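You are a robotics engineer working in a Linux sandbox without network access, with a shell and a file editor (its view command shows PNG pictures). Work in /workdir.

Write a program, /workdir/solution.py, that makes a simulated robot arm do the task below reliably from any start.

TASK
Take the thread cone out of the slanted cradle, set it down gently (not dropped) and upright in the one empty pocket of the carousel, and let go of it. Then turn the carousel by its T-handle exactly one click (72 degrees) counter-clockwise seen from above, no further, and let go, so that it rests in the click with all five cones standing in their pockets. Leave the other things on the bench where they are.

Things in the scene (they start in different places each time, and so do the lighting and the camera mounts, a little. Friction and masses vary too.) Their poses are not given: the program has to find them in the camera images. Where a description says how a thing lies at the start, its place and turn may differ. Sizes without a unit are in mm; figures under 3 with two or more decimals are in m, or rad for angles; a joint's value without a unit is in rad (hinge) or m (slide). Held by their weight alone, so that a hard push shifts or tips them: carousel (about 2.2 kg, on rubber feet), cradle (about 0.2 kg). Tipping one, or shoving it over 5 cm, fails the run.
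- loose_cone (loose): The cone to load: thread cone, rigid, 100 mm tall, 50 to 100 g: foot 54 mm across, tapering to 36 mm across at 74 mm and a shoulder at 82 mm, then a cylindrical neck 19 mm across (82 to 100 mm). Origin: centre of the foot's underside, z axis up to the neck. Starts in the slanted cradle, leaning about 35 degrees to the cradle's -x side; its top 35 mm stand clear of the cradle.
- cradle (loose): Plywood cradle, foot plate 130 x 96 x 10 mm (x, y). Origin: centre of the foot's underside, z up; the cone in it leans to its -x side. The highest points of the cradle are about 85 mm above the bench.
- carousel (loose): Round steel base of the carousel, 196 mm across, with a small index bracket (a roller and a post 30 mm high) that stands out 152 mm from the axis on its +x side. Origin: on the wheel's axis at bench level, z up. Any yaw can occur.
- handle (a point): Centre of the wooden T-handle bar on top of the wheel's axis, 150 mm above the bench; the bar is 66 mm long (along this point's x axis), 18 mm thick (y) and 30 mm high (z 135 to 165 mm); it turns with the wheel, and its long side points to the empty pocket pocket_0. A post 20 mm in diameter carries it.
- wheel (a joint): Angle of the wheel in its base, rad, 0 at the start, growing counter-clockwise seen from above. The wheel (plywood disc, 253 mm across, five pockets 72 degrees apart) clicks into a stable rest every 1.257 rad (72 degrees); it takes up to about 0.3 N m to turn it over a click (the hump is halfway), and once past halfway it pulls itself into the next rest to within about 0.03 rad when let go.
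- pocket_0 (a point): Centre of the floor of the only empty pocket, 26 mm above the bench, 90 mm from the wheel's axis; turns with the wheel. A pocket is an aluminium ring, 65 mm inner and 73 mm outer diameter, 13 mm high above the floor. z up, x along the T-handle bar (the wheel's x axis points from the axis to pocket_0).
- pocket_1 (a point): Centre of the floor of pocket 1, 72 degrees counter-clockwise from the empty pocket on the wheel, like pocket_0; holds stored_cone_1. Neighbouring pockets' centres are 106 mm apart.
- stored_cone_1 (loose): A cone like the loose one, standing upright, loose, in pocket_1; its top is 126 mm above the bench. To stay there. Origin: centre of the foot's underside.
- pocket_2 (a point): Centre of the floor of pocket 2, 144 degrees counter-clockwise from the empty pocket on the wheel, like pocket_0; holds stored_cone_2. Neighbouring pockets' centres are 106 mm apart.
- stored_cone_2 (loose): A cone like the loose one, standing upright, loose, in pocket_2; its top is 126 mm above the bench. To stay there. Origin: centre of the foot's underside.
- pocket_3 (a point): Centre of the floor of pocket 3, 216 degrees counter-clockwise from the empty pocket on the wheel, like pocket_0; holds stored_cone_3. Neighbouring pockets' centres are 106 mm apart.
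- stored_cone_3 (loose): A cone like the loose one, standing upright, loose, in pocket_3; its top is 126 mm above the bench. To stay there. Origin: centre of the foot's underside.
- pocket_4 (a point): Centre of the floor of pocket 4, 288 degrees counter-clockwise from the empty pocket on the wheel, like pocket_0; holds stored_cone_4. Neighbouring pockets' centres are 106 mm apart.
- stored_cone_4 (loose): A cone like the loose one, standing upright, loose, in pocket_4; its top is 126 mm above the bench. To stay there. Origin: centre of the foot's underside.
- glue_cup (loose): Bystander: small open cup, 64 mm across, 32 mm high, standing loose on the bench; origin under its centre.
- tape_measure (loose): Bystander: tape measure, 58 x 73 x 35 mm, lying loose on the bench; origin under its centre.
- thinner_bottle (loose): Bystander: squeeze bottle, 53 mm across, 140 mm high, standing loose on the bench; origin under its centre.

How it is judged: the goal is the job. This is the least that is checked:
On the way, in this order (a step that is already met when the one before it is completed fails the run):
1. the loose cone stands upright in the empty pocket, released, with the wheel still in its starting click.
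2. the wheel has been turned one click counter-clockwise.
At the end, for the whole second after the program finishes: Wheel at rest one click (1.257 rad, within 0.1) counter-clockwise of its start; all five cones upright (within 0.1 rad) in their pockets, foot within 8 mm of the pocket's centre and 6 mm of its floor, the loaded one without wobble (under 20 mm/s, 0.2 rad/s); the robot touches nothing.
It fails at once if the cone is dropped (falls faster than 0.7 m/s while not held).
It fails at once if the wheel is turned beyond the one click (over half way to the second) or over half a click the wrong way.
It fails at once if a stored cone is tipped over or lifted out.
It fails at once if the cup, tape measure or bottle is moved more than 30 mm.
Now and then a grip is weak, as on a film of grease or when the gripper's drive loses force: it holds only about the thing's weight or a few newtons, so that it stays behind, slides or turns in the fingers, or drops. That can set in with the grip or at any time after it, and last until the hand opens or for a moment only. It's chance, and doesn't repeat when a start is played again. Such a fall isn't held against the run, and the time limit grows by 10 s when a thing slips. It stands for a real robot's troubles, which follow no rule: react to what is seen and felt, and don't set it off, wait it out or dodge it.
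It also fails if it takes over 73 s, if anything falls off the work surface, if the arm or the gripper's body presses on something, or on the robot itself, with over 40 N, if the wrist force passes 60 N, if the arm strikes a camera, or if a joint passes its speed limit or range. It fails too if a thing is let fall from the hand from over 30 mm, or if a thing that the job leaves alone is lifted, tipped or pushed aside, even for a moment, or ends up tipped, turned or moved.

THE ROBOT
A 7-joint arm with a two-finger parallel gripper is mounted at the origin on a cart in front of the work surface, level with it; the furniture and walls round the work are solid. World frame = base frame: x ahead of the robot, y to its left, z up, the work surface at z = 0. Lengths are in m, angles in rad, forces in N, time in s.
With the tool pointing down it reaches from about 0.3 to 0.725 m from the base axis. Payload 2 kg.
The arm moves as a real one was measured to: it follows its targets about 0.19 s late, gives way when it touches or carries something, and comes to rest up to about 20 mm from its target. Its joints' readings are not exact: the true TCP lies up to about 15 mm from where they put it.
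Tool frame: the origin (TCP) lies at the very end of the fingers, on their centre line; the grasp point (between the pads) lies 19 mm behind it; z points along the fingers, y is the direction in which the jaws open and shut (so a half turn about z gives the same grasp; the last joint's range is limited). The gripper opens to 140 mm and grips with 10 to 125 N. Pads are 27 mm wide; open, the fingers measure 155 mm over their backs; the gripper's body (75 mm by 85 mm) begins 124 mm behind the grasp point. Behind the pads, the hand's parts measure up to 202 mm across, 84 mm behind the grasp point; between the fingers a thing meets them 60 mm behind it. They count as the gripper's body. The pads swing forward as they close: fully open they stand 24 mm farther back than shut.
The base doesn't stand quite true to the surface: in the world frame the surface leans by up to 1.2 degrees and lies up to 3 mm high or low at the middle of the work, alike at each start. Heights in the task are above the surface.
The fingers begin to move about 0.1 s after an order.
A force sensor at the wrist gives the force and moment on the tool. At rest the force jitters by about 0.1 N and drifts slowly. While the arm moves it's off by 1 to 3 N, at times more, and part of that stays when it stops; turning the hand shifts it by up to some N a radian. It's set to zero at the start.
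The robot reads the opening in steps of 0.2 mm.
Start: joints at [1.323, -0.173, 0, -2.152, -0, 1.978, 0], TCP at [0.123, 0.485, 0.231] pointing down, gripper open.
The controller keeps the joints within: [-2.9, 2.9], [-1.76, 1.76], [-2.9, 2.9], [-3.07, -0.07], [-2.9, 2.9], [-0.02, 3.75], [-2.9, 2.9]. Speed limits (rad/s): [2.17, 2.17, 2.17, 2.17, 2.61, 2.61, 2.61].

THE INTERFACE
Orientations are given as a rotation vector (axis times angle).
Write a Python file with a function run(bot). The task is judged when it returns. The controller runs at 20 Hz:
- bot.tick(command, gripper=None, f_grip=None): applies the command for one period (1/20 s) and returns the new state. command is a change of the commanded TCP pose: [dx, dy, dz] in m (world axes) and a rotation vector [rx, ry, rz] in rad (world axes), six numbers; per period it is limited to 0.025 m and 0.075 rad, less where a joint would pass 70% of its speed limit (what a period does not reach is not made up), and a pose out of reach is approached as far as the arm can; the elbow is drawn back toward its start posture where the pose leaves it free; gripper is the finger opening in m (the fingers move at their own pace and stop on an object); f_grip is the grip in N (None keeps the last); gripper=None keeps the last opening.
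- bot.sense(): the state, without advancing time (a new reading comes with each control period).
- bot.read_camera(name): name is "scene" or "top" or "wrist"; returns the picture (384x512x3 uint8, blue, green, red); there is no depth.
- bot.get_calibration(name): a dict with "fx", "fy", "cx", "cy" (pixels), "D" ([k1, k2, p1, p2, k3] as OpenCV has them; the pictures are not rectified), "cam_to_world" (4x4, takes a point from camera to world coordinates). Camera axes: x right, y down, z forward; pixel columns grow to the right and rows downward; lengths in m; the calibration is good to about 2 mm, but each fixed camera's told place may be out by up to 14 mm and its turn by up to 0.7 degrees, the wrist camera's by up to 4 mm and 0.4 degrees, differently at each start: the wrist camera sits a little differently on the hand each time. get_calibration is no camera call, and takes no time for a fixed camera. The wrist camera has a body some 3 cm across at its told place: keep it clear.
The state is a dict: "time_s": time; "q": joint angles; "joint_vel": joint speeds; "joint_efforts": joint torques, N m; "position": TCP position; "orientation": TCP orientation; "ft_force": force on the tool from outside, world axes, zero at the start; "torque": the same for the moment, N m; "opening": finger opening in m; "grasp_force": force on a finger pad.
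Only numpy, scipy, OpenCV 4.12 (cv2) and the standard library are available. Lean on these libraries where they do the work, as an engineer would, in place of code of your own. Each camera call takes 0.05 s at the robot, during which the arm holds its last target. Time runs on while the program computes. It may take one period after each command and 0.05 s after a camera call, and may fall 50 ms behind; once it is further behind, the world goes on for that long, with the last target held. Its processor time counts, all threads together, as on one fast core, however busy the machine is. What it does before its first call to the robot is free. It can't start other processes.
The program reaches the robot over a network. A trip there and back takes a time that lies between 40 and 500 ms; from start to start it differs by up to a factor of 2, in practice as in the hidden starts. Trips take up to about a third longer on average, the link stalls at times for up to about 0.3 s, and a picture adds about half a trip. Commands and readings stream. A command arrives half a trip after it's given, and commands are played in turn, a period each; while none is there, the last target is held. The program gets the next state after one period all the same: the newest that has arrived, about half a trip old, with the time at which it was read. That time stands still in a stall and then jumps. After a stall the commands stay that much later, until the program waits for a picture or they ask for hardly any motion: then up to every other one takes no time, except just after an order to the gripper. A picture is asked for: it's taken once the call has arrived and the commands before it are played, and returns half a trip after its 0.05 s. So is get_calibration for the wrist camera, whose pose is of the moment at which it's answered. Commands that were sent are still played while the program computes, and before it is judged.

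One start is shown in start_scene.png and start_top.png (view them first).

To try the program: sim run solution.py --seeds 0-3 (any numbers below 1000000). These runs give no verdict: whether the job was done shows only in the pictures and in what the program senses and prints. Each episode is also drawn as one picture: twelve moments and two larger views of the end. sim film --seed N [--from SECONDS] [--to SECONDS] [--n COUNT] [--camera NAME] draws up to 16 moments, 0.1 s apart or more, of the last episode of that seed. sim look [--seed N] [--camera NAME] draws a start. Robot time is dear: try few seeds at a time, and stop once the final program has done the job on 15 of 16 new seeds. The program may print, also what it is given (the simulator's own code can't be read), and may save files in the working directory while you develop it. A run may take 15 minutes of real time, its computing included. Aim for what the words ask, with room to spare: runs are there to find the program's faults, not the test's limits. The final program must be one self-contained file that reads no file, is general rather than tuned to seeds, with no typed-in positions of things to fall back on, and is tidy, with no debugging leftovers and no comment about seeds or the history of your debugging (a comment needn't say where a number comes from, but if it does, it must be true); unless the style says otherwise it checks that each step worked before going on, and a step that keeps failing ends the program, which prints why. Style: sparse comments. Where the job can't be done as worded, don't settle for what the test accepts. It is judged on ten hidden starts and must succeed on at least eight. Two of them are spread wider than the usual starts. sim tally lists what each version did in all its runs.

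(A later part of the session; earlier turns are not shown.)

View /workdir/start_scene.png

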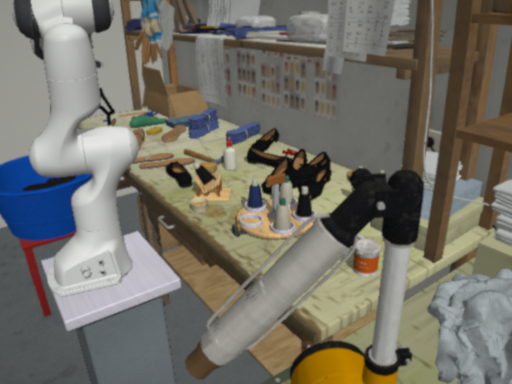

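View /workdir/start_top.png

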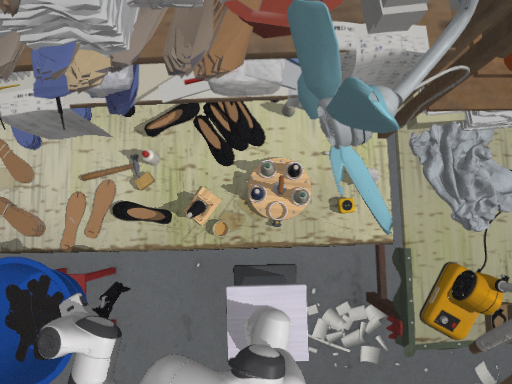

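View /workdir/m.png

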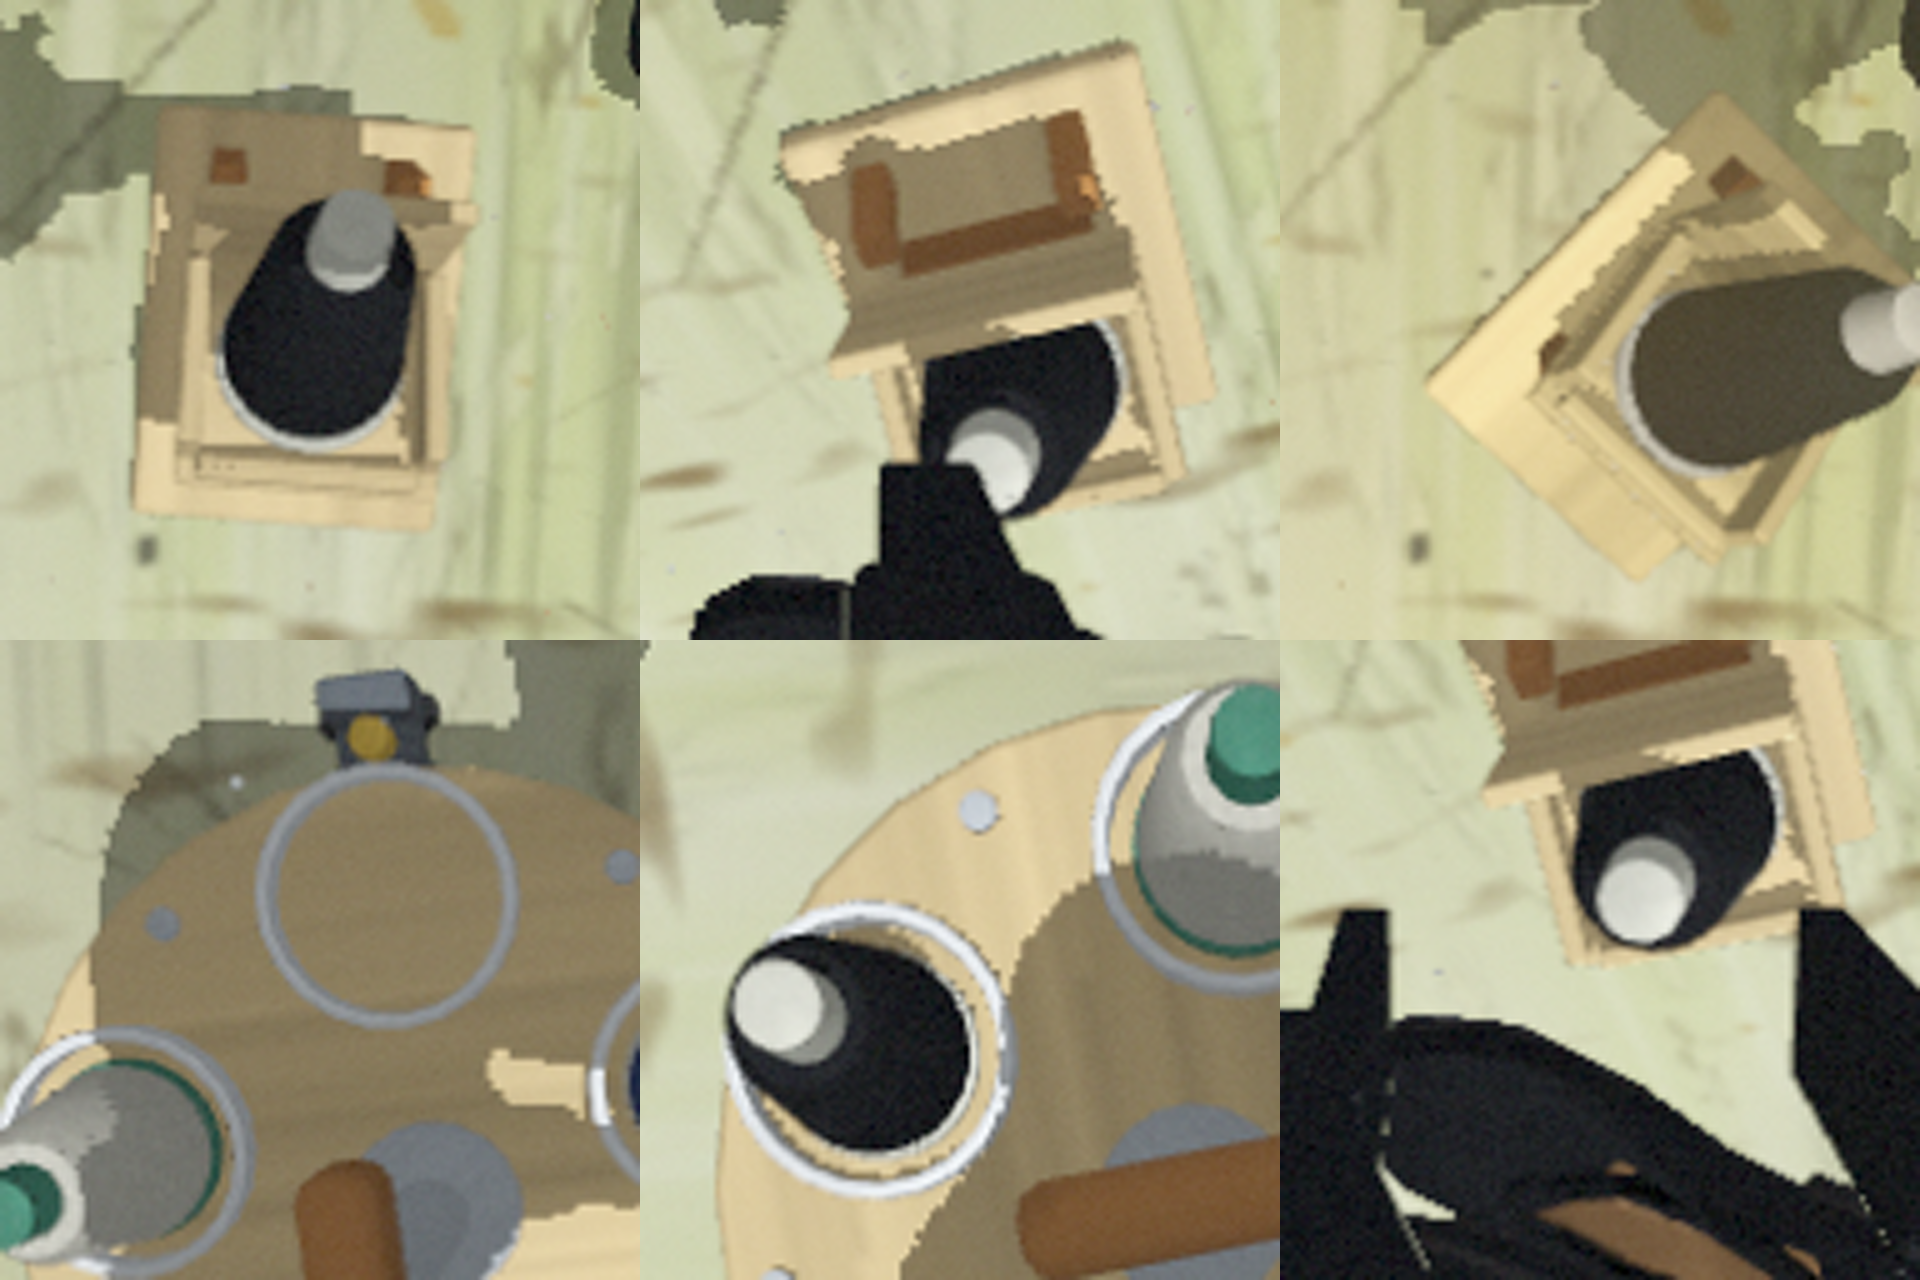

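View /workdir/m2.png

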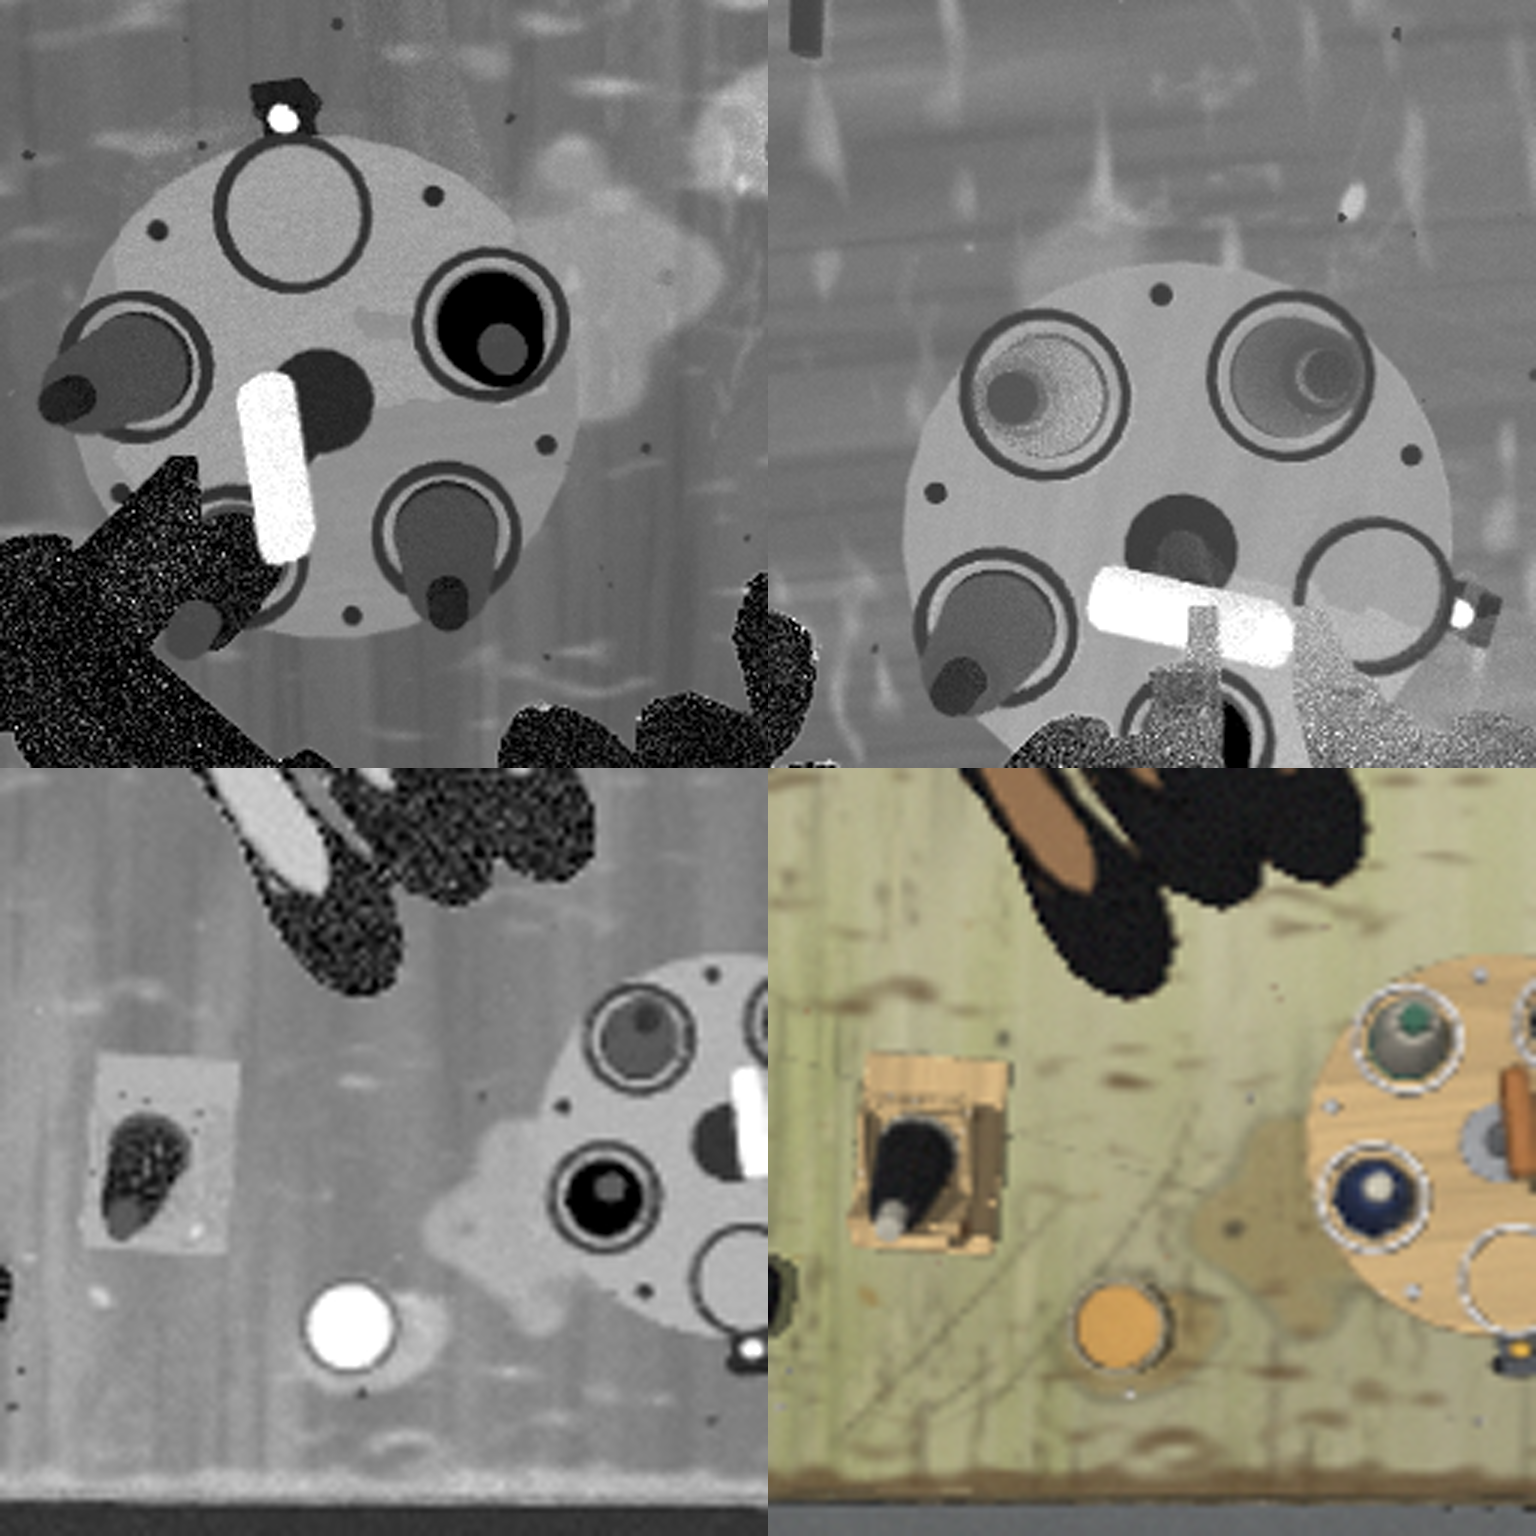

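```bash
cd /workdir; cat > vis.py <<'E'
import cv2
import numpy as np
from scipy.optimize import least_squares
from scipy.spatial.transform import Rotation as Rot

cv2.setNumThreads(1)

UP = np.array([0.0, 0.0, 1.0])
CLICK = 2 * np.pi / 5
POCKET_RADIUS, FLOOR_Z, RING_Z, RING_IN, RING_OUT = 0.090, 0.026, 0.039, 0.0325, 0.0365
CONE_GRIP = 0.085
CRADLE_LEAN = np.radians(35)
MAP_STEP = 0.003


class Failure(Exception):
    pass


class Pose:
    def __init__(self, p, R):
        self.p, self.R = np.array(p, float), R

    def __mul__(self, other):
        return Pose(self.at(other.p), self.R * other.R)

    def at(self, points):
        return self.R.apply(points) + self.p

    def inv(self):
        return Pose(-self.R.inv().apply(self.p), self.R.inv())

    def moved(self, shift, turn=(0, 0, 0)):
        return Pose(self.p + shift, Rot.from_rotvec(turn) * self.R)

    def minus(self, other):
        return np.r_[self.p - other.p, (self.R * other.R.inv()).as_rotvec()]

    @property
    def axis(self):
        return self.R.apply(UP)

    @property
    def yaw(self):
        return bearing(self.R.apply([1, 0, 0]))


def bearing(v):
    return np.arctan2(v[1], v[0])


def wrap(angle):
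    return (angle + np.pi) % (2 * np.pi) - np.pi


def spin(angle):
    return Rot.from_rotvec(angle * UP)


def swing(a, b):
    return Rot.align_vectors([b], [a])[0]


def angle_between(a, b):
    return np.arctan2(np.linalg.norm(np.cross(a, b)), a @ b)


def circles(*levels, count=32):
    a = np.linspace(0, 2 * np.pi, count, endpoint=False)
    return np.vstack([np.c_[r * np.cos(a), r * np.sin(a), np.full(count, z)] for z, r in levels])


# A cone's frame lies on its axis, where the fingertips hold the neck.
FOOT = np.array([0, 0, -CONE_GRIP])
RIM = circles((0, 0.027), (0.003, 0.027)) + FOOT
BODY = circles((0.003, 0.0262), (0.074, 0.018), (0.082, 0.0125)) + FOOT
NECK = circles((0.082, 0.0095), (0.100, 0.0095)) + FOOT
POCKETS = spin(CLICK * np.arange(5)[:, None]).apply([POCKET_RADIUS, 0, FLOOR_Z])
POST = circles((FLOOR_Z, 0.010), (0.135, 0.010))
BAR = np.array([[sx * x, sy * y, 0.150 + sz * z] for sx in (-1, 1) for sy in (-1, 1) for sz in (-1, 1)
                for x, y, z in ((0.033, 0.005, 0.011), (0.029, 0.009, 0.011), (0.029, 0.005, 0.015))])


class View:
    """A picture and the pose it was taken from."""

    def __init__(self, image, calibration, pose):
        self.pose = pose
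        self.focal = np.array([calibration["fx"], calibration["fy"]])
        self.centre = np.array([calibration["cx"], calibration["cy"]])
        self.distortion = np.asarray(calibration["D"], float)
        blue, green, red = cv2.split(image.astype(np.float32) + 4)
        self.light = (blue + green + red) / 3
        self.light /= np.percentile(self.light[::4, ::4], 80)
        # Wood is yellow; metal and the cones' necks are not, in shadow or out of it.
        self.yellow = np.log((red + green) / (2 * blue))

    def project(self, points):
        local = self.pose.R.inv().apply(points - self.pose.p)
        x, y = (local[:, :2] / np.maximum(local[:, 2:], 0.01)).clip(-1.6, 1.6).T
        k1, k2, p1, p2, k3 = self.distortion
        r = x * x + y * y
        radial = 1 + r * (k1 + r * (k2 + r * k3))
        return self.centre + self.focal * np.c_[x * radial + 2 * p1 * x * y + p2 * (r + 2 * x * x),
                                                y * radial + 2 * p2 * x * y + p1 * (r + 2 * y * y)]

    def onto_plane(self, points, height):
        rays = points - self.pose.p
        return self.pose.p + rays * (height - self.pose.p[2]) / rays[..., 2:]

    def plan(self, region, height):
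        """The light and yellow channels redrawn on a level plane; rows run along x."""
        x, y = np.meshgrid(*(np.arange(a, b, MAP_STEP) for a, b in zip(*region)), indexing="ij")
        pixels = self.project(np.c_[x.ravel(), y.ravel(), np.full(x.size, height)]).reshape(*x.shape, 2)
        blur = max(0.3, 0.35 * MAP_STEP * self.focal[0] / (self.pose.p[2] - height))
        return [sample(cv2.GaussianBlur(c, (0, 0), blur), pixels) for c in (self.light, self.yellow)]

    def outline(self, pose, vertices, spacing=2.0):
        """Model points, pixels and outward normals along a convex part's silhouette."""
        pixels = self.project(pose.at(vertices))
        hull = cv2.convexHull(pixels.astype(np.float32), returnPoints=False).ravel()
        hull = np.r_[hull, hull[0]]
        sides = np.diff(pixels[hull], axis=0)
        lengths = np.linalg.norm(sides, axis=1) + 1e-9
        ends = np.r_[0, np.cumsum(lengths)]
        along = np.linspace(0, ends[-1], int(np.clip(ends[-1] / spacing, 8, 150)), endpoint=False)
        points = np.column_stack([np.interp(along, ends, c) for c in vertices[hull].T])
        normals = (sides[:, ::-1] * [1, -1] / lengths[:, None])[np.searchsorted(ends, along, "right") - 1]
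        return points, self.project(pose.at(points)), normals

    def covered(self, pixels, pose, parts, margin):
        mask = np.zeros(self.light.shape, np.float32)
        for part in parts:
            fill(mask, self.project(pose.at(part)), 1)
        kernel = np.ones((2 * abs(margin) + 1,) * 2, np.uint8)
        return sample((cv2.dilate if margin > 0 else cv2.erode)(mask, kernel), pixels[None])[0] > 0.5


def sample(channel, pixels):
    return cv2.remap(channel, pixels.astype(np.float32), None, cv2.INTER_LINEAR, borderMode=cv2.BORDER_REPLICATE)


def fill(canvas, pixels, value):
    cv2.fillConvexPoly(canvas, cv2.convexHull(np.round(pixels * 16).astype(np.int32)), value, shift=4)


def find_edges(view, channel, rise, outline, keep, reach):
    """Search along the normals for the step at which the channel grows outward by about `rise`."""
    points, pixels, normals = outline
    size = np.array(channel.shape[::-1])
    keep = keep & np.all((pixels > reach) & (pixels < size - reach), axis=1)
    points, pixels, normals = points[keep], pixels[keep], normals[keep]
    if not len(points):
        return points, pixels, normals, 0
    offsets = np.arange(-reach - 1, reach + 1.01, 0.5)
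    track = pixels[:, None] + offsets[:, None] * normals[:, None]
    profile = sum(sample(channel, track + k * (normals[:, ::-1] * [1, -1])[:, None]) for k in (-0.7, 0, 0.7)) / 3
    slope = (profile[:, 3:] - profile[:, :-3]) / rise
    middle = (offsets[3:] + offsets[:-3]) / 2
    best = 1 + np.argmax((slope * np.exp(-0.5 * (middle / reach) ** 2))[:, 1:-1], axis=1)
    before, peak, after = (slope[np.arange(len(best)), best + k] for k in (-1, 0, 1))
    found = middle[best] + (0.25 * (after - before) / np.maximum(2 * peak - before - after, 1e-6)).clip(-0.5, 0.5)
    good = peak > 0.3
    return points[good], (pixels + found[:, None] * normals)[good], normals[good], len(points)


def fit(views, model, prior, spread, reaches=(6, 3, 2), start=None):
    """Refine a pose against image edges; returns it and the share of its outline that was confirmed.

    `spread` is the prior's uncertainty along and about the model's own axes.
    """
    spread = np.asarray(spread, float)

    def pose_at(x):
        return prior * Pose(x[:3] * spread[:3], Rot.from_rotvec(x[3:] * spread[3:]))

    def misses(x):
        pose = pose_at(x)
        return np.concatenate([np.sum((view.project(pose.at(points)) - pixels) * normals, axis=1)
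                               for view, points, pixels, normals in edges])

    x = np.zeros(6)
    if start is not None:
        offset = prior.inv() * start
        x = np.r_[offset.p, offset.R.as_rotvec()] / spread
    for reach in reaches:
        edges, sought = [], 0
        for view in views:
            *found, counts = zip(*model(view, pose_at(x), reach))
            edges.append((view, *map(np.concatenate, found)))
            sought += sum(counts)
        if min(len(edge[1]) for edge in edges) < 12:
            return prior, 0.0
        for _ in range(2):
            weight = 1 / np.sqrt(1 + (misses(x) / (0.25 * reach)) ** 2)
            x = least_squares(lambda x: np.r_[misses(x) * weight, x], x, method="lm", max_nfev=14).x
    return pose_at(x), np.sum(np.abs(misses(x)) < 1.0) / sought


def carousel_model(view, pose, reach):
    stored = [part - FOOT + pocket for pocket in POCKETS[1:] for part in (BODY, NECK)]
    eye = pose.inv().at(view.pose.p)
    outer, inner = [], []
    for pocket in POCKETS:
        centre = pocket * [1, 1, 0]
        outer.append(view.outline(pose, circles((FLOOR_Z, RING_OUT), (RING_Z, RING_OUT)) + centre, 4))
        hole = circles((RING_Z, RING_IN))
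        hole[np.sum(hole[:, :2] * (eye - centre - hole)[:, :2], axis=1) < 0, 2] = FLOOR_Z
        inner.append(view.outline(pose, hole + centre, 4))
    edges = []
    for parts, rise in ((outer, 0.25), (inner, -0.25)):
        outline = [np.concatenate(c) for c in zip(*parts)]
        keep = ~view.covered(outline[1], pose, stored + [POST, BAR], 2) & is_lit(view, outline[1])
        edges.append(find_edges(view, view.yellow, rise, outline, keep, reach))
    bar = view.outline(pose, BAR, 3)
    return edges + [find_edges(view, view.yellow, -0.3, bar, is_lit(view, bar[1]), reach)]


def is_lit(view, pixels):
    return sample(cv2.erode(view.light, np.ones((5, 5), np.uint8)), pixels[None])[0] > 0.24


def cone_model(view, pose, reach):
    body, neck, whole = (view.outline(pose, part) for part in (BODY, NECK, np.r_[RIM, BODY]))
    on_body = view.covered(neck[1], pose, [BODY], -1)
    off_body = ~view.covered(neck[1], pose, [BODY], 1)
    return [find_edges(view, view.light, 0.3, body, ~view.covered(body[1], pose, [NECK], 1), reach),
            find_edges(view, view.light, -0.3, neck, on_body, reach),
            find_edges(view, view.yellow, 0.2, neck, off_body, reach)]


def finger_model(view, pose, reach):
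    """The tips and inner edges of the fully open fingers, in the tool frame."""
    edges = []
    for side in (-1, 1):
        for start, end, outward in (([-0.0135, 0.0715], [-0.0135, 0.0755], [-1, 0]),
                                    ([-0.011, 0.070], [0.008, 0.070], [0, -1])):
            points = np.c_[np.linspace(start, end, 10) * [1, side], np.full(10, -0.024)]
            pixels = view.project(pose.at(points))
            normals = view.project(pose.at(points + 1e-3 * np.r_[outward, 0] * [1, side, 1])) - pixels
            normals /= np.linalg.norm(normals, axis=1, keepdims=True)
            edges.append(find_edges(view, view.light, 0.15, (points, pixels, normals), True, reach))
    return edges


def around(point, radius):
    return np.array([point[:2] - radius, point[:2] + radius])


def search_carousel(view, region, base=0.0):
    """Find five rings in a pentagon, then the pocket that the handle points to."""
    yellow = view.plan(region, base + RING_Z - 0.004)[1]
    radius = np.hypot(*np.mgrid[-15:16, -15:16]) * MAP_STEP
    band = lambda r: np.exp(-0.5 * ((radius - r) / 0.002) ** 2)
    kernel = band(0.0415) / band(0.0415).sum() + 0.4 * band(0.028) / band(0.028).sum()
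    kernel -= 1.4 * band(0.0345) / band(0.0345).sum()
    rings = cv2.filter2D(yellow.clip(-0.2, 0.8), -1, kernel).clip(0, None) ** 0.5
    best = -1
    for yaw in np.arange(0, CLICK, 0.04):
        votes = sum(np.roll(rings, tuple(-shift), (0, 1))
                    for shift in np.round(spin(yaw).apply(POCKETS)[:, :2] / MAP_STEP).astype(int))
        if votes.max() > best:
            best = votes.max()
            centre = region[0] + MAP_STEP * np.array(np.unravel_index(votes.argmax(), votes.shape))
            poses = [Pose(np.r_[centre, base], spin(yaw + k * CLICK)) for k in range(5)]
    bar = np.array([[x, y, 0.160] for x in (-0.027, -0.02, 0.02, 0.027) for y in (-0.004, 0.004)])
    floor = circles((0, 0.008), (0, 0.018), count=8) + POCKETS[0]

    def evidence(pose):
        on_bar, on_floor = (view.project(pose.at(points))[None] for points in (bar, floor))
        return (sample(view.yellow, on_bar).mean() + np.median(sample(view.yellow, on_floor))
                + np.median(sample(view.light, on_floor)).clip(0, 0.45))

    return max(poses, key=evidence)


def search_cone(view, region, postures, avoid=None, spots=6):
    """Match the black body and pale neck at the darkest spots; postures are (lean, height of the neck)."""
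    height = np.mean([z - 0.045 * np.cos(lean) for lean, z in postures])
    light, yellow = view.plan(region, height)
    light, yellow = (np.pad(c, 32, "edge") for c in (light.clip(0, 0.75), yellow))
    origin = region[0] - 32 * MAP_STEP
    pale = (np.median(yellow) - yellow).clip(0, 0.4) * (light - 0.25).clip(0, 0.2)
    dark = np.log(cv2.GaussianBlur(light, (0, 0), 9) / cv2.GaussianBlur(light, (0, 0), 3.5))
    peaks = np.argwhere((dark == cv2.dilate(dark, np.ones((15, 15), np.uint8)))[32:-32, 32:-32]) + 32
    if avoid is not None:
        peaks = peaks[np.linalg.norm(origin + peaks * MAP_STEP - avoid[:2], axis=1) > 0.135]
    best = (-1, None)
    for row, col in sorted(peaks, key=lambda peak: -dark[tuple(peak)])[:spots]:
        spot = np.r_[origin + MAP_STEP * np.array([row, col]), height]
        window = np.s_[row - 32:row + 33, col - 32:col + 33]
        for lean, z in postures:
            for azimuth in np.arange(0, 2 * np.pi, np.pi / 12 if lean else 7):
                R = spin(azimuth) * Rot.from_euler("y", lean)
                pose = Pose(view.onto_plane(spot, z - 0.045 * np.cos(lean)) + R.apply([0, 0, 0.045]), R)
                body, neck = np.zeros((2, 55, 55), np.float32)
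                for canvas, part in ((body, BODY), (neck, NECK)):
                    fill(canvas, (view.onto_plane(pose.at(part), height) - spot)[:, 1::-1] / MAP_STEP + 27, 1)
                mask = cv2.dilate(body + neck, np.ones((7, 7), np.uint8)).clip(0, 1)
                score = sum(weight * np.nan_to_num(cv2.matchTemplate(image[window], template, cv2.TM_CCOEFF_NORMED,
                                                                     mask=mask), posinf=0, neginf=0)
                            for weight, image, template in ((0.7, light, 1 - body * (1 - neck)), (0.3, pale, neck)))
                if score.max() > best[0]:
                    shift = MAP_STEP * (np.array(np.unravel_index(score.argmax(), score.shape)) - 5)
                    best = score.max(), pose.moved(np.r_[shift, 0])
    return best[1], best[0]
E
cat > t1.py <<'E'
from vis import *
import pickle,time
np.set_printoptions(precision=4,suppress=True,linewidth=200)
def mp(T): return Pose(T[:3,3],Rot.from_matrix(T[:3,:3]))
def draw(im,view,model,pose,k=4,w=80,c=None):
    c=view.project(pose.p[None])[0].astype(int) if c is None else c
    o=cv2.warpAffine(im,np.float32([[k,0,-k*(c[0]-w)],[0,k,-k*(c[1]-w)]]),(2*w*k,2*w*k),flags=cv2.INTER_CUBIC)
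    for pts,px,n,_ in model(view,pose,2):
        if len(pts):
          for a,b in zip(view.project(pose.at(pts)),px):
            cv2.circle(o,tuple(np.round((b-c+w)*k).astype(int)),1,(0,255,0),-1);cv2.circle(o,tuple(np.round((a-c+w)*k).astype(int)),1,(0,0,255),-1)
    return o
if __name__=='__main__':
  REG=np.array([[.25,-.45],[.8,.6]]);out=[];o2=[]
  for f in ('data/p_38538.pkl','data/p_37543.pkl'):
    log,sh=pickle.load(open(f,'rb'))
    V=[View(s[1],s[2],mp(s[2]['cam_to_world'])) for s in sh]
    t=time.time();car=search_carousel(V[0],REG);print(car.p,car.yaw,time.time()-t)
    t=time.time();cone,sc=search_cone(V[0],REG,[(CRADLE_LEAN,.1)],car.p);print(cone.p,cone.axis,sc,time.time()-t)
    for i in (2,3,4):
        tcp=Pose(sh[i][4]['position'],Rot.from_rotvec(sh[i][4]['orientation']))
        p,q=fit([V[i]],finger_model,tcp,[.005]*3+[1e-4,1e-4,.01],(9,4,2));d=tcp.inv()*p;print('fing',d.p*1000,d.R.as_rotvec(),q)
    for i in (4,5,6):
        t=time.time();c=search_carousel(V[i],around(car.p,.19));p,q=fit([V[i]],carousel_model,c,[.02]*3+[.03,.03,.1]);print('car',c.p,c.yaw,p.p,p.yaw,p.axis,q,time.time()-t)
        out.append(draw(sh[i][1],V[i],carousel_model,p,3,105))
    for i in (3,7,8):
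        t=time.time();c,sc=search_cone(V[i],around(cone.p,.08),[(CRADLE_LEAN,.1)],None,2);p,q=fit([V[i]],cone_model,c,[.02]*3+[.2,.2,1e-4]);print('cone',c.p,sc,p.p,np.degrees([bearing(p.axis),angle_between(p.axis,UP)]),q,time.time()-t)
        o2.append(draw(sh[i][1],V[i],cone_model,p,6,52))
  cv2.imwrite('m.png',np.vstack([np.hstack(out[:3]),np.hstack(out[3:])]));cv2.imwrite('m2.png',np.vstack([np.hstack(o2[:3]),np.hstack(o2[3:])]))
E
python3 t1.py
```

View /workdir/m.png

View /workdir/m2.png

```text
[ 0.541 -0.102  0.   ] -3.0499111843077524 0.11680197715759277
[0.4882 0.282  0.1   ] [-0.5736  0.      0.8192] 0.8114978 2.926608085632324
fing [ 1.9818 -1.1487 -2.6247] [-0.    -0.    -0.004] 1.0
fing [ 1.8938 -1.1503 -2.6444] [-0.     -0.     -0.0037] 1.0
fing [ 1.8856 -1.1653 -2.6478] [-0.     -0.     -0.0036] 0.925
car [ 0.543 -0.112  0.   ] -3.0499111843077524 [ 0.5428 -0.1116  0.0083] -3.0339717976836775 [-0.0226  0.0015  0.9997] 0.9323843416370107 0.0987863540649414
car [ 0.54  -0.115  0.   ] -3.0499111843077524 [ 0.541  -0.1127  0.0076] -3.033765111260404 [-0.0186  0.0058  0.9998] 0.8916256157635468 0.09969353675842285
car [ 0.54  -0.109  0.   ] -3.0499111843077524 [ 0.5412 -0.1088  0.0079] -3.0334474394323037 [-0.0331 -0.0002  0.9995] 0.9816272965879265 0.10190629959106445
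cone [0.4934 0.274  0.1   ] 0.8498458 [0.4899 0.2715 0.1166] [178.0512  35.0796] 1.0 0.5123517513275146
cone [0.5144 0.268  0.1   ] 0.5377019 [0.491  0.2736 0.121 ] [175.7695  37.7962] 0.6451612903225806 0.7878389358520508
cone [0.5174 0.265  0.1   ] 0.7056064 [0.4914 0.2738 0.1209] [175.5852  38.2769] 0.8297872340425532 0.7778427600860596
[ 0.52  -0.006  0.   ] 2.7932741228718347 0.026369333267211914
[0.4897 0.3603 0.1   ] [-0.4056  0.4056  0.8192] 0.7951109 2.558523178100586
fing [ 1.3392  2.4865 -2.3329] [-0.     -0.     -0.0042] 1.0
fing [ 1.1945  2.4989 -2.2864] [-0.     -0.     -0.0018] 1.0
fing [ 1.2209  2.5347 -2.3076] [-0.     -0.     -0.0024] 1.0
car [ 0.537 -0.04   0.   ] 2.8332741228718343 [ 0.5373 -0.0394  0.0074] 2.819597481331472 [-0.0317  0.0002  0.9995] 0.9682539682539683 0.09661722183227539
car [ 0.531 -0.037  0.   ] 2.7932741228718347 [ 0.5329 -0.0373  0.0077] 2.8196049904007654 [-0.0223  0.0021  0.9997] 0.9455587392550143 0.0990602970123291
car [ 0.537 -0.034  0.   ] 2.8332741228718343 [ 0.5386 -0.0344  0.0074] 2.8197836005147154 [-0.0268 -0.0043  0.9996] 0.9300291545189504 0.10242676734924316
cone [0.5145 0.3405 0.1   ] 0.8692031 [0.5086 0.3329 0.1192] [141.7999  34.1385] 0.9894736842105263 0.9153468608856201
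cone [0.5385 0.3345 0.1   ] 0.7106216 [0.5099 0.3358 0.121 ] [141.6459  36.4129] 0.8282828282828283 0.7896847724914551
cone [0.5385 0.3375 0.1   ] 0.7197302 [0.5105 0.3361 0.1206] [141.7003  36.1643] 0.8 0.8065273761749268
```

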